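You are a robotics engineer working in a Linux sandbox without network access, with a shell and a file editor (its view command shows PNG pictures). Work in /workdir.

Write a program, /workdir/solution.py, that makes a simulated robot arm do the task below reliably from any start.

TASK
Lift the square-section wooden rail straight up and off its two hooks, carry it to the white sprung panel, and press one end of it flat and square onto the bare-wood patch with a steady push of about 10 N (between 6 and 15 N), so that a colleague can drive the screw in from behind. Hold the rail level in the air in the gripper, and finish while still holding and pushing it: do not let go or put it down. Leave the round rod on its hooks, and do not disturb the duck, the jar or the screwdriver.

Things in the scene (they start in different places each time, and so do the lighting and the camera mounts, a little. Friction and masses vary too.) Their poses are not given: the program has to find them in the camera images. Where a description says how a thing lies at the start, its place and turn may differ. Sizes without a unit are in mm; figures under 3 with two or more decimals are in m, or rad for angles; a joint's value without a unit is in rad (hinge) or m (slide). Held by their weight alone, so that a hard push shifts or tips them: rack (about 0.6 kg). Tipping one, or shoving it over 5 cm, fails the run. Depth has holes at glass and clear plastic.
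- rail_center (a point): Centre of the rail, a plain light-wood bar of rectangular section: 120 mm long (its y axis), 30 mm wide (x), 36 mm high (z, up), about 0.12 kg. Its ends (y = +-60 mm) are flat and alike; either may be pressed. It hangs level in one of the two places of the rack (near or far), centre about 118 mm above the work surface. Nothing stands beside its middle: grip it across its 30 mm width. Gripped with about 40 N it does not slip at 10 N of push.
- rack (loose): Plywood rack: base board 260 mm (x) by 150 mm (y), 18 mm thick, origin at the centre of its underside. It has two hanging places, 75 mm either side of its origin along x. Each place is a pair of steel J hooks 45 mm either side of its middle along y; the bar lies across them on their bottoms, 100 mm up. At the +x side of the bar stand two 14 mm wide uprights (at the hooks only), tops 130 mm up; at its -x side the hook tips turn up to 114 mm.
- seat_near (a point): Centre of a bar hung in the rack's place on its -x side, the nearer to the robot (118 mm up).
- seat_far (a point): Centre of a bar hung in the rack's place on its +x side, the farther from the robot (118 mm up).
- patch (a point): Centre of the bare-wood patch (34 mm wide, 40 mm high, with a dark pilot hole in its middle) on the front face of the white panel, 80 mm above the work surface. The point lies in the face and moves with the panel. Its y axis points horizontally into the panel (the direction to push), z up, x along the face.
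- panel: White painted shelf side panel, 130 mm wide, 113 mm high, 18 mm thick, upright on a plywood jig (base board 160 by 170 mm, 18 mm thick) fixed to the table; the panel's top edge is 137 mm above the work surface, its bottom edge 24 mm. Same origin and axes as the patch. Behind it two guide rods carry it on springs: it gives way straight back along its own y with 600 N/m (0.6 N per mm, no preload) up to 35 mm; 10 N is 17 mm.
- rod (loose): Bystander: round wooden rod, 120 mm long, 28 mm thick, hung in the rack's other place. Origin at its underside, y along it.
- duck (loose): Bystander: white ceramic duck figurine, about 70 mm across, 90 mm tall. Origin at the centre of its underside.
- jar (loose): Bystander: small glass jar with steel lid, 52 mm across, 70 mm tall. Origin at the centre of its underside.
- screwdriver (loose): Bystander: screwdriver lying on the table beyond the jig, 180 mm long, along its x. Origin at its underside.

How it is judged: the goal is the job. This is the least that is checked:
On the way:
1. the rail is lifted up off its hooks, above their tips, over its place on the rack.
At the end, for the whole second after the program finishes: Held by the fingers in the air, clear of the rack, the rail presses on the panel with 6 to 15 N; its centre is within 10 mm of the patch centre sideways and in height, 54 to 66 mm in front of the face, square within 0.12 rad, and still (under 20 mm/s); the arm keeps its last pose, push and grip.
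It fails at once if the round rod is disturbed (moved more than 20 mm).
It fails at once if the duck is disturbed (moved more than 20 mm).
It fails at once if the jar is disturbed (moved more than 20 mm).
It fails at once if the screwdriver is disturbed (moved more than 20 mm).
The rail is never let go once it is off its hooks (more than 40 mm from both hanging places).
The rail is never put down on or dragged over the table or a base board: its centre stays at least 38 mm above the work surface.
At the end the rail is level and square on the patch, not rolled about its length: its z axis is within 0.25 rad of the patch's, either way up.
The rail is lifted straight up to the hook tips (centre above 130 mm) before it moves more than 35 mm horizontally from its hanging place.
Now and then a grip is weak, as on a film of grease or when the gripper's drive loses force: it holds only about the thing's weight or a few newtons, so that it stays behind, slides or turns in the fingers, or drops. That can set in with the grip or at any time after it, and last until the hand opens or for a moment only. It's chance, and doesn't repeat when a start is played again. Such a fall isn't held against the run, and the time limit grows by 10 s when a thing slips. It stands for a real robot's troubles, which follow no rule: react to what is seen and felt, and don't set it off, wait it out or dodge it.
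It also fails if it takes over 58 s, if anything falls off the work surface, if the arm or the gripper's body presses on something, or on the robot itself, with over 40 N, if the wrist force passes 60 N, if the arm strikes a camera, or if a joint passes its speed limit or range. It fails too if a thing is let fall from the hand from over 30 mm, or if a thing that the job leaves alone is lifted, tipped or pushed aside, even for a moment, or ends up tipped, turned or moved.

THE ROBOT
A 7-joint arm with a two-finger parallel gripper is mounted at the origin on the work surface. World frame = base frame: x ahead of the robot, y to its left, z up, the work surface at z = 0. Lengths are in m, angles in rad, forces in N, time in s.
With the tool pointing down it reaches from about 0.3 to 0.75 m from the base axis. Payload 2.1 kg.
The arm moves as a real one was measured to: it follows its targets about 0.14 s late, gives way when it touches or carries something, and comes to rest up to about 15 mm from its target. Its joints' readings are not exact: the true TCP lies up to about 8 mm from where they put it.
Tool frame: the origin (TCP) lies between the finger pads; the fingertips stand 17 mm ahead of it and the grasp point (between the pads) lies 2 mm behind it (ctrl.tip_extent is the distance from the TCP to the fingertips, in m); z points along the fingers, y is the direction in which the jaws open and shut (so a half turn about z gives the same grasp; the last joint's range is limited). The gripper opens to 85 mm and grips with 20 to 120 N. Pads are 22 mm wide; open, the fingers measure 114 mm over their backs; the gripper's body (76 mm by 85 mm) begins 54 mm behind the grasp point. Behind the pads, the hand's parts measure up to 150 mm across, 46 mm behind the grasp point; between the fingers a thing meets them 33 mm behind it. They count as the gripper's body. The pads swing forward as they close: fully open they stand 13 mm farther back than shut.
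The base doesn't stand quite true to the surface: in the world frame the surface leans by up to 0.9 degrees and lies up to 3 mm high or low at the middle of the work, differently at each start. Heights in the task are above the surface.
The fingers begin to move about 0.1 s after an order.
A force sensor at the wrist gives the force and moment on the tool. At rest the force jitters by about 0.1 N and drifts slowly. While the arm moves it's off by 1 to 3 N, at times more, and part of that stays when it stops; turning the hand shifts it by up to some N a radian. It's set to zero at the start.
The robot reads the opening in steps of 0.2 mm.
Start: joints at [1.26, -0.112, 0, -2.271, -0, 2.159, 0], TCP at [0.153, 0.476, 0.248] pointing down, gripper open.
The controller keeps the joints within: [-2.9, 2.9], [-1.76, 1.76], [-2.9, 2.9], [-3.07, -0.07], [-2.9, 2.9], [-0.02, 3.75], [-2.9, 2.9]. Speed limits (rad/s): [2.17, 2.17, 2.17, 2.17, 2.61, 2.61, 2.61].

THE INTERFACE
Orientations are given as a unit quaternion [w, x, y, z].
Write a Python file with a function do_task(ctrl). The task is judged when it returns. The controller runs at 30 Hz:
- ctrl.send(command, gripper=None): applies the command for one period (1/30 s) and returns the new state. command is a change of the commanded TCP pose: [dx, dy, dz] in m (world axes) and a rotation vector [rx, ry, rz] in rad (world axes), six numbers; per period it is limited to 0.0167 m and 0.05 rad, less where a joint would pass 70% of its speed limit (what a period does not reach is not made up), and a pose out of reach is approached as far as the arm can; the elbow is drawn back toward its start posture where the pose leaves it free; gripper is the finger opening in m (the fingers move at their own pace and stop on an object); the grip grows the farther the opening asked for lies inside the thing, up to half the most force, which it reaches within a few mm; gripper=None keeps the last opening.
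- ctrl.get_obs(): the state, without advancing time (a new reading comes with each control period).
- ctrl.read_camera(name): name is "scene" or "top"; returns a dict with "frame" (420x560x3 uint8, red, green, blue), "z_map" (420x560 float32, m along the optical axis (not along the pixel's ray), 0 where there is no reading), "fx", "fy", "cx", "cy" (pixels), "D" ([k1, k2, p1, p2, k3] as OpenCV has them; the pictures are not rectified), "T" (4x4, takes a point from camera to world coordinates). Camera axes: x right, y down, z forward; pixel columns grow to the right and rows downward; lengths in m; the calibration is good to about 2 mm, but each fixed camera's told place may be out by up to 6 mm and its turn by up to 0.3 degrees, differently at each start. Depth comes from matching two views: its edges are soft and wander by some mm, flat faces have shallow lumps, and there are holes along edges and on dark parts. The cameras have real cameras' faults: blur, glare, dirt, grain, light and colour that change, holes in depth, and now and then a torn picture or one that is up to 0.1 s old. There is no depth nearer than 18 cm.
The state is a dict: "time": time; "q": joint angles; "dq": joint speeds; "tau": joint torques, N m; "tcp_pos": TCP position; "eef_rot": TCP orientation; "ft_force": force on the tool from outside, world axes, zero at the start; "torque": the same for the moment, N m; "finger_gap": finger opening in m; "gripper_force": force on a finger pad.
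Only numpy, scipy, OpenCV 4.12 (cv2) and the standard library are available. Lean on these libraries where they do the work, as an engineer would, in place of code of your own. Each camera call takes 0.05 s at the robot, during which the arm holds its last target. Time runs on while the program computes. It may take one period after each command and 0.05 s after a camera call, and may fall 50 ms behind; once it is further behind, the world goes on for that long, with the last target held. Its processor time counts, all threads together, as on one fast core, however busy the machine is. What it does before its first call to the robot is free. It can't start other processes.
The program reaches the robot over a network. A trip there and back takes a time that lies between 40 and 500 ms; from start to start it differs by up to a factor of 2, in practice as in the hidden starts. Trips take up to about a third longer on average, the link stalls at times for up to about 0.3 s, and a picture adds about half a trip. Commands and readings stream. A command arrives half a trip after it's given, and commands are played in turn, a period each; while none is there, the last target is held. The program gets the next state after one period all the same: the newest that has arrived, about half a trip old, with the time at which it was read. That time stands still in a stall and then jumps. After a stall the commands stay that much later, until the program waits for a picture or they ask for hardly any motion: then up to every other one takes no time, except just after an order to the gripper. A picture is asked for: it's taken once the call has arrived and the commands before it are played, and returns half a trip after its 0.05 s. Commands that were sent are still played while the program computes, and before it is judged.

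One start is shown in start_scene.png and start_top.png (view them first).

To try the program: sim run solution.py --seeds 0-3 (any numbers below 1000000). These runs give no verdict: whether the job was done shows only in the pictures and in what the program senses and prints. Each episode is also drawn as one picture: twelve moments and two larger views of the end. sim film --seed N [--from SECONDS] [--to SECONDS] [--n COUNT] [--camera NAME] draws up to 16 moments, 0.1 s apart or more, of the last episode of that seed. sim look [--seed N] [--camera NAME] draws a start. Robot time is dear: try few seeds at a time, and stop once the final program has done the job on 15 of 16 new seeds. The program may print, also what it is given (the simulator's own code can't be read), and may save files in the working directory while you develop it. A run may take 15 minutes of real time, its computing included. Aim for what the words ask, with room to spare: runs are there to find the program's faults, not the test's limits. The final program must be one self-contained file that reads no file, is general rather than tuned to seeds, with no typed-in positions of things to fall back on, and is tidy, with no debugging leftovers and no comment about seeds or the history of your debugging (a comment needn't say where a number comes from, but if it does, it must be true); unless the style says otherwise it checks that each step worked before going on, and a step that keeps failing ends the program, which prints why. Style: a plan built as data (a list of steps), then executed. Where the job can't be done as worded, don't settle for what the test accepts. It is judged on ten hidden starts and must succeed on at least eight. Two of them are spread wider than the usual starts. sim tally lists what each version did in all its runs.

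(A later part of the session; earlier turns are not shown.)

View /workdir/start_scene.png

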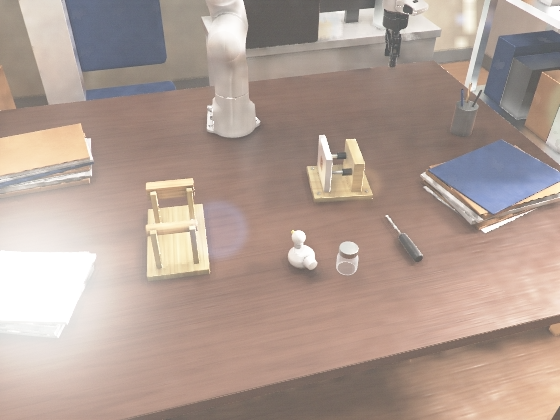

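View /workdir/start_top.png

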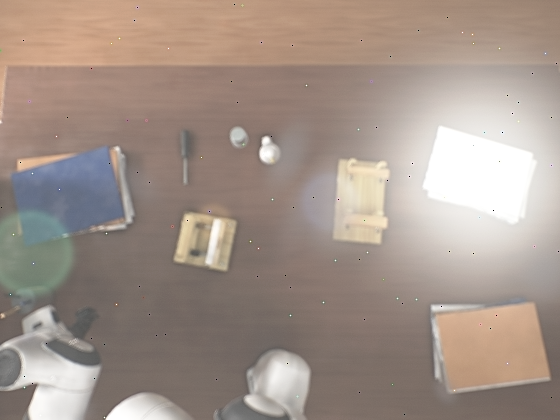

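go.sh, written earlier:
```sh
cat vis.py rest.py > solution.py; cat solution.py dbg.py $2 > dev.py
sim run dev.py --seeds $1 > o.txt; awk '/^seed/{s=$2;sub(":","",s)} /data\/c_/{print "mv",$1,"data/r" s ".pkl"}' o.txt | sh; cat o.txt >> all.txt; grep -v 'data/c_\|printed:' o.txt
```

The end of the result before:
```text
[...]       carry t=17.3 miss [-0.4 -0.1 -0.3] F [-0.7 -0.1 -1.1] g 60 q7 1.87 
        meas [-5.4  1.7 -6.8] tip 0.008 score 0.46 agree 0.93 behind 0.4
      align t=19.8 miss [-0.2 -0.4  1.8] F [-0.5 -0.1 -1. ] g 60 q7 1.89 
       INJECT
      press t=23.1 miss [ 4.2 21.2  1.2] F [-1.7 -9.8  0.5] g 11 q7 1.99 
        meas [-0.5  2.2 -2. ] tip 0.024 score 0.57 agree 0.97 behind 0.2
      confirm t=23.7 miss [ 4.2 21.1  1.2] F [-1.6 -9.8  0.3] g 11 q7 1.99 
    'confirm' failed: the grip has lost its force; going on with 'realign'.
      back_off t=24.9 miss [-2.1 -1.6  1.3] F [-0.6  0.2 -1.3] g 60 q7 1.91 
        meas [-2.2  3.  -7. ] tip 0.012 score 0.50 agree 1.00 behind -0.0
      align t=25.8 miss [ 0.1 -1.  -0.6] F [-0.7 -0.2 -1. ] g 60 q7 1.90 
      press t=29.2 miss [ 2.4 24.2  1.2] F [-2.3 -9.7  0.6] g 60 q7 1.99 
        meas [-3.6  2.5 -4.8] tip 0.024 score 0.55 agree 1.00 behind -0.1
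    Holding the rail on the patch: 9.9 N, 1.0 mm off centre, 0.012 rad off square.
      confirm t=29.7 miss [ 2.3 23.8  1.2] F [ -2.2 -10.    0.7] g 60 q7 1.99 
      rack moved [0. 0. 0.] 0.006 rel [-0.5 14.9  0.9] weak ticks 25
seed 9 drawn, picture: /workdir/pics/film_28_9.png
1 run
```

```bash
cd /workdir; sed -i 's/\.0298/.02997/' inj_press.py; sed -i 's/\.0298/.02996/' inj_mid.py
cat > inj_drop.py <<'E'

_st=[0]
def _inj(job):
    if not _st[0]:
        _st[0]=1;a=job.arm;a.tick(.0301);a.hold(1.0);print('   INJECT',a.state['gripper_force']);a.tick(SHUT);a.hold(.5)
HOOK['align']=_inj
E
sh go.sh 10 inj_press.py; sh go.sh 11 inj_mid.py; sh go.sh 12 inj_drop.py
```

```text
seed 10: ran (27.02 s, 0.51 s of it while the program computed)
  peaks (forces smoothed over 0.04 s; joint_speed as a share of its limit): {'wrist_N': 9.62, 'joint_speed': 0.26}
        hooks [-10.   -9.1   0. ] score 0.09 agree 0.42 behind 3.4
        hooks [ 0.5  5.  -0. ] score 0.60 agree 0.99 behind -0.8
      survey t=0.7 miss [-0.  0. -0.] F [ 0. -0. -0.] g 0 q7 0.00 
      reach t=7.4 miss [ 0.9 -0.3 -0.8] F [ 0.1 -0.   0.2] g 0 q7 1.60 
        hooks [ 1.8  0.3 -0. ] score 0.44 agree 0.95 behind -0.3
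      grip t=9.6 miss [-0.5  0.9  1.5] F [-0.2  0.1  1.4] g 59 q7 1.64 [ 1.1 -0.1  1.5]
        meas [ 1.3  1.5 -4.9] tip -0.005 score 0.51 agree 0.96 behind -0.2
      lift t=11.3 miss [-0.6  0.5  0.9] F [ 0.1 -0.2 -1.3] g 59 q7 1.65 
      rise t=12.2 miss [ 2.4 -1.5 -3.7] F [ 0.3 -0.4 -1.4] g 59 q7 1.66 
        meas [ 1.6 -2.3 -5. ] tip 0.004 score 0.51 agree 0.95 behind 0.0
      carry t=18.4 miss [-0.1 -0.1  0.5] F [ 0.2 -0.2 -1.3] g 59 q7 2.16 
        meas [ 1.1 -0.8 -5.3] tip -0.005 score 0.48 agree 1.00 behind -0.0
      align t=20.9 miss [-1.8 -0.6  1.1] F [ 0.1 -0.3 -1.4] g 59 q7 2.16 
       INJECT 8.298993855714798
      press t=25.2 miss [ 7.1 24.1  1.6] F [-1.8 -9.6  0.1] g 6 q7 2.21 
        meas [ 0.6  0.4 -6.1] tip -0.009 score 0.45 agree 1.00 behind -0.0
    Holding the rail on the patch: 9.6 N, 2.6 mm off centre, 0.012 rad off square.
      confirm t=25.7 miss [ 7.1 24.1  1.6] F [-1.7 -9.8 -0. ] g 6 q7 2.21 
      rack moved [0.7 0.4 0. ] 0.001 rel [-1.4 17.1 -2.2] weak ticks 133
seed 10 drawn, picture: /workdir/pics/film_29_10.png
1 run
seed 11: ran (30.9 s, 0.49 s of it while the program computed)
  peaks (forces smoothed over 0.04 s; joint_speed as a share of its limit): {'wrist_N': 10.18, 'joint_speed': 0.28}
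        hooks [ 1.5  5.7 -0. ] score 0.61 agree 0.97 behind 0.1
        hooks [-10.   -2.7   0. ] score 0.05 agree 0.37 behind 6.0
      survey t=0.7 miss [-0. -0. -0.] F [-0.1 -0.  -0. ] g 0 q7 -0.00 
      reach t=8.0 miss [ 0.1 -1.5 -0.9] F [-0.   0.4  0.1] g 0 q7 1.72 
        hooks [-1.7  0.  -0. ] score 0.46 agree 0.86 behind -0.2
      grip t=10.1 miss [ 0.1 -2.6 -0.8] F [-0.3  0.2  0.6] g 59 q7 1.72 [-1.4 -1.8 -0.8]
        meas [-2.2 -2.1 -7.4] tip -0.004 score 0.54 agree 0.99 behind 0.2
      lift t=11.4 miss [ 1.3 -0.7  1.3] F [ 0.   0.2 -0.9] g 59 q7 1.75 
      rise t=12.3 miss [ 1.2 -0.3 -0.4] F [ 0.2  0.2 -0.8] g 59 q7 1.76 
        meas [ 1.3 -1.5 -5.4] tip -0.013 score 0.51 agree 0.96 behind 0.1
      carry t=17.4 miss [ 0.5  0.3 -0.7] F [-0.2  0.2 -0.8] g 59 q7 1.56 
        meas [-0.1  1.1 -5. ] tip -0.008 score 0.47 agree 1.00 behind 0.0
      align t=18.4 miss [1.7 0.7 0.5] F [ 0.   0.2 -0.9] g 59 q7 1.56 
       INJECT
      press t=21.4 miss [-3.4 21.1  0.6] F [-0.1 -5.5  0.1] g 2 q7 1.65 
    'press' failed: the rail slides in the fingers under the push; going on with 'realign'.
      back_off t=23.1 miss [-2.3  2.4  1.1] F [-0.2  0.4 -0.6] g 63 q7 1.56 
        meas [ -0.4 -14.4  -6.7] tip 0.013 score 0.52 agree 1.00 behind -0.0
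      align t=25.1 miss [ 0.1 -0.  -0.3] F [-0.1  0.3 -1.1] g 63 q7 1.61 
      press t=29.1 miss [-1.6 27.5 -1. ] F [ 1.1 -9.3 -2.3] g 63 q7 1.71 
        meas [ -0.2 -14.8  -5.7] tip 0.021 score 0.58 agree 0.97 behind -0.0
    Holding the rail on the patch: 9.8 N, 2.6 mm off centre, 0.002 rad off square.
      confirm t=29.6 miss [-1.6 27.4 -1. ] F [ 1.2 -9.5 -2.5] g 63 q7 1.71 
      rack moved [0.2 0.  0. ] 0.001 rel [-1.6 15.9  2. ] weak ticks 29
seed 11 drawn, picture: /workdir/pics/film_30_11.png
1 run
seed 12: ran (30.62 s, 0.54 s of it while the program computed)
  peaks (forces smoothed over 0.04 s; joint_speed as a share of its limit): {'wrist_N': 9.16, 'joint_speed': 0.28}
        hooks [-8.3 -3.3  0. ] score 0.11 agree 0.45 behind 2.9
        hooks [ 0.   3.6 -0. ] score 0.41 agree 0.93 behind -1.2
      survey t=0.8 miss [-0. -0. -0.] F [ 0. -0.  0.] g 0 q7 0.00 
      reach t=8.8 miss [ 1.9 -0.6 -2.3] F [0.1 0.4 0.1] g 0 q7 1.24 
        hooks [2.7 0.7 0. ] score 0.37 agree 0.82 behind -4.2
      grip t=11.1 miss [ 0.3  0.  -2. ] F [-0.8  0.8  4. ] g 60 q7 1.26 [ 4.5 -0.1 -1.9]
        meas [ 2.8  0.  -3.2] tip 0.000 score 0.46 agree 0.94 behind -0.0
      lift t=13.4 miss [-0.4 -0.3 -0.5] F [-0.   0.4 -0.9] g 59 q7 1.28 
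      rise t=14.2 miss [-1.2  0.3 -5.8] F [ 0.2  0.3 -0.6] g 59 q7 1.28 
        meas [-2.7  0.6 -3.3] tip 0.000 score 0.52 agree 0.94 behind 0.3
      carry t=20.9 miss [-0.7 -0.5  0. ] F [-0.1  0.1 -0.8] g 59 q7 2.29 
       INJECT 1.7402829229831696
        meas [-1.   1.8 -4.3] tip 0.004 score 0.42 agree 0.76 behind -0.0
      align t=25.0 miss [-0.6 -0.6  2.7] F [ 0.1  0.4 -0.9] g 63 q7 2.30 
      press t=28.7 miss [ 0.7 26.7  1.1] F [-0.2 -8.9  1.6] g 63 q7 2.37 
        meas [-1.5  2.  -4.3] tip 0.021 score 0.53 agree 0.92 behind 0.2
    Holding the rail on the patch: 9.5 N, 1.3 mm off centre, 0.009 rad off square.
      confirm t=29.3 miss [ 0.7 26.6  1.1] F [-0.2 -9.   1.6] g 63 q7 2.37 
      rack moved [ 0.2 -0.   0. ] 0.001 rel [-0.4 14.1 -1.3] weak ticks 31
seed 12 drawn, picture: /workdir/pics/film_31_12.png
1 run
```

```bash
cd /workdir; sed -i 's/\.02997/.0301/' inj_press.py; sed -i 's/\.0301/.031/' inj_drop.py; sh go.sh 10 inj_press.py; sh go.sh 12-13 inj_drop.py
```

```text
seed 10: stopped at 58.00 s: out of time (58.0 s, 0.78 s of it while the program computed)
  peaks (forces smoothed over 0.04 s; joint_speed as a share of its limit): {'wrist_N': 5.34, 'joint_speed': 0.26}
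        hooks [-10.   -9.1   0. ] score 0.09 agree 0.42 behind 3.4
        hooks [ 0.5  5.  -0. ] score 0.60 agree 0.99 behind -0.8
      survey t=0.7 miss [-0.  0. -0.] F [ 0. -0. -0.] g 0 q7 0.00 
      reach t=7.3 miss [-0.4  0.5  0.6] F [ 0.4 -0.5 -0.1] g 0 q7 1.59 
        hooks [ 2.3 -0.4 -0. ] score 0.48 agree 1.00 behind -3.1
      grip t=9.4 miss [-1.5  1.2  3.3] F [ 0.1 -0.   0.9] g 59 q7 1.64 [ 0.1 -0.5  3.3]
        meas [ 0.2  0.8 -6.1] tip 0.012 score 0.48 agree 0.97 behind -0.0
      lift t=10.8 miss [-1.7  0.7  3.1] F [ 0.3 -0.2 -1.5] g 59 q7 1.65 
      rise t=11.7 miss [ 2.8 -1.6 -0.9] F [ 0.4 -0.3 -1.4] g 59 q7 1.65 
        meas [ 2.9 -2.2 -4.7] tip 0.000 score 0.49 agree 0.96 behind 0.0
      carry t=17.6 miss [ 0.2  0.5 -2.5] F [ 0.4 -0.1 -1.6] g 59 q7 2.15 
        meas [ 1.2 -0.1 -5.6] tip 0.009 score 0.47 agree 1.00 behind -0.0
      align t=18.5 miss [-0.9  0.1  0.1] F [ 0.2 -0.3 -1.4] g 59 q7 2.16 
       INJECT 3.1904419139027596
      press t=21.0 miss [ 1.4  9.  -0.4] F [ 0.2 -1.2 -0.4] g 0 q7 2.23 
    'press' failed: the rail slides in the fingers under the push; going on with 'realign'.
      back_off t=22.4 miss [ 0.2 -3.6 -0.9] F [ 0.3 -0.2  0.4] g 0 q7 2.18 
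        meas [  4.   -2.7 -39.6] tip 0.877 score 0.11 agree 0.81 behind 0.1
        meas [  5.3  -2.9 -43.8] tip 0.942 score 0.12 agree 0.85 behind -0.0
      align t=23.1 miss [ 2.  -2.5 -0.8] F [ 0.3 -0.2  0.2] g 0 q7 2.18 
    'align' failed: the rail cannot be made out in the hand; going on with 'rehang'.
      back_off t=23.1 miss [ 2.  -2.5 -0.8] F [ 0.3 -0.2  0.2] g 0 q7 2.18 
      rise t=24.7 miss [ 0.9  2.1 -1.2] F [ 0.5 -0.2  0.1] g 0 q7 2.17 
        meas [-141.2 -151.1 -163.5] tip 0.863 score 0.01 agree 0.00 behind 0.0
        meas [-138.1 -150.2 -161.9] tip 0.826 score 0.01 agree 0.53 behind 28.8
      return_to_rack t=29.2 miss [-2.4 -0.7  0.7] F [ 0.2 -0.2 -0.2] g 0 q7 1.63 
    'return_to_rack' failed: the rail cannot be made out in the hand; going on with 'lower'.
      lower_onto_hooks t=33.4 miss [-0.1 -0.3 -6.9] F [-0.  -0.2  0. ] g 0 q7 1.66 
      release t=33.9 miss [-0.1 -0.2 -6.4] F [ 0.2 -0.3  0.1] g 0 q7 1.66 
        hooks [  4.8 -10.4   0. ] score 0.00 agree 0.00 behind 163.8
      find_on_hooks t=34.3 miss [-0.1 -0.2 -6.4] F [ 0.2 -0.3  0.1] g 0 q7 1.66 
    'find_on_hooks' failed: the rail is not on its hooks; going on with 'search'.
      rise t=35.6 miss [ 0.3 -0.4 -2.6] F [ 0.4 -0.3 -0.1] g 0 q7 1.66 
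      find_fallen t=39.9 miss [-3.1 -2.8 -2.7] F [ 0.  -0.1  0. ] g 0 q7 1.64 
      reach t=45.4 miss [-1.4 -0.6  0.6] F [ 0.2 -0.3  0.1] g 0 q7 1.88 
      grip t=47.5 miss [-2.6 -1.4  0.7] F [-0.2 -0.9  2.4] g 58 q7 1.88 [ 0.1 -0.5  3.3]
      lift t=48.5 miss [-2.  -2.2 11.2] F [ 0.2 -0.  -1.1] g 58 q7 1.88 
      rise t=50.3 miss [ 1.   1.3 11.1] F [ 0.1 -0.2 -1.5] g 58 q7 1.99 
        meas [  3.2 -11.3  -6.6] tip 0.067 score 0.52 agree 0.99 behind 0.0
      carry t=54.8 miss [ 0.3 -0.2  0.5] F [ 0.2 -0.3 -1.2] g 58 q7 2.27 
        meas [ 1.  -9.5 -6.9] tip 0.053 score 0.46 agree 1.00 behind 0.0
      align t=57.1 miss [-1.   0.7  2.1] F [ 0.4 -0.2 -1.1] g 58 q7 2.26 
      press t=58.0 miss [4.8 8.6 0.8] F [-0.1 -0.4 -1.4] g 58 q7 2.26 
seed 10 drawn, picture: /workdir/pics/film_32_10.png
1 run
seed 12: ran (46.96 s, 0.53 s of it while the program computed)
  peaks (forces smoothed over 0.04 s; joint_speed as a share of its limit): {'wrist_N': 9.98, 'joint_speed': 0.47}
        hooks [-8.3 -3.3  0. ] score 0.11 agree 0.45 behind 2.9
        hooks [ 0.   3.6 -0. ] score 0.41 agree 0.93 behind -1.2
      survey t=0.8 miss [-0. -0. -0.] F [ 0. -0.  0.] g 0 q7 0.00 
      reach t=8.8 miss [ 1.7 -0.8 -2.2] F [0.  0.4 0. ] g 0 q7 1.24 
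        hooks [3.1 0.7 0. ] score 0.37 agree 0.84 behind -2.0
      grip t=11.1 miss [ 0.6  0.  -2. ] F [-0.8  0.8  4.1] g 60 q7 1.26 [ 4.8 -0.1 -1.9]
        meas [ 1.9  0.3 -3.9] tip -0.009 score 0.46 agree 0.95 behind 0.1
      lift t=13.2 miss [-0.2  0.2 -0.5] F [-0.1  0.2 -0.8] g 59 q7 1.28 
      rise t=14.1 miss [-1.1  0.7 -5.6] F [ 0.1  0.1 -0.5] g 59 q7 1.28 
        meas [-2.5  0.6 -3.3] tip -0.001 score 0.54 agree 0.93 behind 0.0
      carry t=20.7 miss [-0.8 -0.8 -0.3] F [-0.1  0.2 -0.9] g 59 q7 2.29 
       INJECT 0.0
      align t=22.0 miss [-0.8 -1.6  0.6] F [-0.1  0.1  0.1] g 0 q7 2.29 
    'align' failed: the rail slipped out of the fingers; going on with 'refetch'.
      back_off t=22.0 miss [-0.8 -1.6  0.6] F [-0.1  0.1  0.1] g 0 q7 2.29 
      release t=22.6 miss [-0.8 -1.6  0.6] F [-0.1  0.   0.2] g 0 q7 2.29 
      rise t=24.2 miss [1.3 2.7 7.8] F [-0.   0.3  0. ] g 0 q7 2.29 
        hooks [9.5 7.  0. ] score -0.00 agree 0.00 behind 165.0
      find_on_hooks t=24.5 miss [1.4 2.2 7.4] F [0.  0.2 0.1] g 0 q7 2.29 
    'find_on_hooks' failed: the rail is not on its hooks; going on with 'search'.
      rise t=24.5 miss [1.4 2.2 7.4] F [0.  0.2 0.1] g 0 q7 2.29 
      find_fallen t=26.3 miss [-1.7  4.4  3.6] F [-0.4  0.4  0.1] g 0 q7 2.26 
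      reach t=31.7 miss [0.4 0.5 1.6] F [-0.1  0.   0.3] g 0 q7 1.56 
      grip t=34.0 miss [-2.9 -0.1  1.4] F [-1.7 -2.3  7.5] g 59 q7 1.56 [ 4.8 -0.1 -1.9]
      lift t=35.0 miss [0.1 0.6 9.9] F [-0.2  0.  -0.5] g 59 q7 1.64 
      rise t=36.9 miss [0.9 2.2 9.8] F [-0.   0.3 -0.8] g 59 q7 1.90 
        meas [-3.8 -3.2 -4.7] tip -0.029 score 0.53 agree 0.91 behind 0.1
      carry t=40.2 miss [-0.2 -0.2 -1.9] F [-0.3  0.2 -0.7] g 59 q7 2.25 
        meas [-1.7 -0.6 -4.9] tip -0.030 score 0.53 agree 0.93 behind 0.0
      align t=41.2 miss [-1.3 -1.1 -0.3] F [-0.1  0.2 -0.8] g 59 q7 2.25 
      press t=45.1 miss [-0.5 26.2  1.2] F [ 0.4 -9.3 -3. ] g 59 q7 2.32 
        meas [-2.9 -0.1 -5.1] tip -0.021 score 0.47 agree 0.81 behind -0.1
    Holding the rail on the patch: 9.5 N, 1.5 mm off centre, 0.005 rad off square.
      confirm t=45.6 miss [-0.5 26.1  1.2] F [ 0.4 -9.3 -3. ] g 59 q7 2.32 
      rack moved [ 0.2 -0.   0. ] 0.001 rel [ 0.1 15.  -1.5] weak ticks 32
seed 13: ran (52.57 s, 0.61 s of it while the program computed)
  peaks (forces smoothed over 0.04 s; joint_speed as a share of its limit): {'wrist_N': 9.72, 'joint_speed': 0.41}
        hooks [-9.8  4.6 -0. ] score 0.09 agree 0.34 behind 7.2
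        hooks [-1.3  4.6  0. ] score 0.54 agree 1.00 behind 0.8
      survey t=0.7 miss [-0.  0. -0.] F [0. 0. 0.] g 0 q7 0.00 
      reach t=7.2 miss [-0.4 -0.5  0.1] F [0.8 0.1 0. ] g 0 q7 1.20 
      grip t=9.4 miss [ 0.7 -1.   0.1] F [0.9 0.  0.1] g 3 q7 1.24 [0. 0. 0.]
    'grip' failed: the grip has lost its force; going on with 'regrip'.
      release t=9.8 miss [ 0.6 -1.2  0.1] F [1.  0.  0.2] g 0 q7 1.24 
        hooks [ 2.3  5.3 -0. ] score 0.52 agree 0.97 behind 2.4
      find_on_hooks t=10.0 miss [ 0.7 -1.1  0.1] F [ 1.  -0.   0.2] g 0 q7 1.24 
      reach t=12.7 miss [-0.5 -0.   0.9] F [ 0.9  0.1 -0. ] g 0 q7 1.26 
        hooks [ 3.6 -0.7 -0. ] score 0.54 agree 0.97 behind 2.3
      grip t=15.0 miss [-6.6  2.2  1. ] F [-1.9  1.5  3.4] g 60 q7 1.26 [3.2 0.3 0.9]
        meas [ 0.9 -0.7 -5.1] tip -0.004 score 0.55 agree 0.99 behind -0.0
      lift t=17.0 miss [-0.3 -0.5 -0.1] F [ 0.5  0.1 -1.1] g 59 q7 1.26 
      rise t=17.9 miss [-0.8 -0.1 -6.2] F [ 0.4 -0.1 -1.1] g 59 q7 1.26 
        meas [-0.3 -1.1 -4.4] tip -0.001 score 0.48 agree 0.93 behind 0.1
      carry t=24.0 miss [-0.5  0.9 -2.4] F [ 0.3 -0.1 -1. ] g 59 q7 1.72 
       INJECT 0.0
      align t=25.5 miss [-0.8  0.2  0.2] F [ 0.7  0.  -0.2] g 0 q7 1.73 
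    'align' failed: the rail slipped out of the fingers; going on with 'refetch'.
      back_off t=25.5 miss [-0.8  0.2  0.2] F [ 0.7  0.  -0.2] g 0 q7 1.73 
      release t=26.3 miss [-0.8  0.3  0.2] F [ 0.7  0.  -0.1] g 0 q7 1.73 
      rise t=27.8 miss [-2.2  0.2  7. ] F [ 0.8 -0.1  0.3] g 0 q7 1.73 
        hooks [7.6 1.7 0. ] score -0.00 agree 0.00 behind 157.4
      find_on_hooks t=28.4 miss [-0.   1.1  6.6] F [ 0.8 -0.1  0.3] g 0 q7 1.73 
    'find_on_hooks' failed: the rail is not on its hooks; going on with 'search'.
      rise t=28.4 miss [-0.   1.1  6.6] F [ 0.8 -0.1  0.3] g 0 q7 1.73 
      find_fallen t=30.8 miss [-1.4  5.3  3.1] F [ 0.7  0.  -0.2] g 0 q7 1.72 
      reach t=36.8 miss [-1.7 -0.2  0.9] F [ 0.6  0.  -0.1] g 0 q7 1.23 
      grip t=38.8 miss [-3.  -1.1  1.5] F [-0.4 -0.4  3.3] g 59 q7 1.23 [3.2 0.3 0.9]
      lift t=39.9 miss [-2.9 -1.6 10.4] F [ 0.6  0.1 -1. ] g 59 q7 1.25 
      rise t=41.7 miss [1.1 1.3 9.8] F [ 0.8 -0.1 -1.2] g 59 q7 1.42 
        meas [-1.6 -2.5 -7.8] tip -0.012 score 0.55 agree 0.98 behind -0.0
      carry t=46.4 miss [1.2 0.1 0. ] F [ 0.8 -0.  -0.9] g 59 q7 1.71 
        meas [ 0.5 -0.5 -7.6] tip -0.008 score 0.42 agree 0.87 behind -0.0
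      align t=47.4 miss [-1.2  0.   0.7] F [ 0.7  0.1 -0.9] g 59 q7 1.71 
      press t=50.8 miss [ 0.1 21.8 -0.4] F [-0.1 -9.6  0.1] g 59 q7 1.81 
        meas [-2.   0.4 -9.1] tip 0.001 score 0.48 agree 0.95 behind -0.2
    Holding the rail on the patch: 9.7 N, 3.0 mm off centre, 0.005 rad off square.
      confirm t=51.2 miss [ 0.1 21.7 -0.4] F [-0.2 -9.7  0.1] g 59 q7 1.81 
      rack moved [ 2.3 -0.6 -0. ] 0.001 rel [-2.8 16.2 -1.1] weak ticks 33
seed 12 drawn, picture: /workdir/pics/film_34_12.png
seed 13 drawn, picture: /workdir/pics/film_34_13.png
2 run
```

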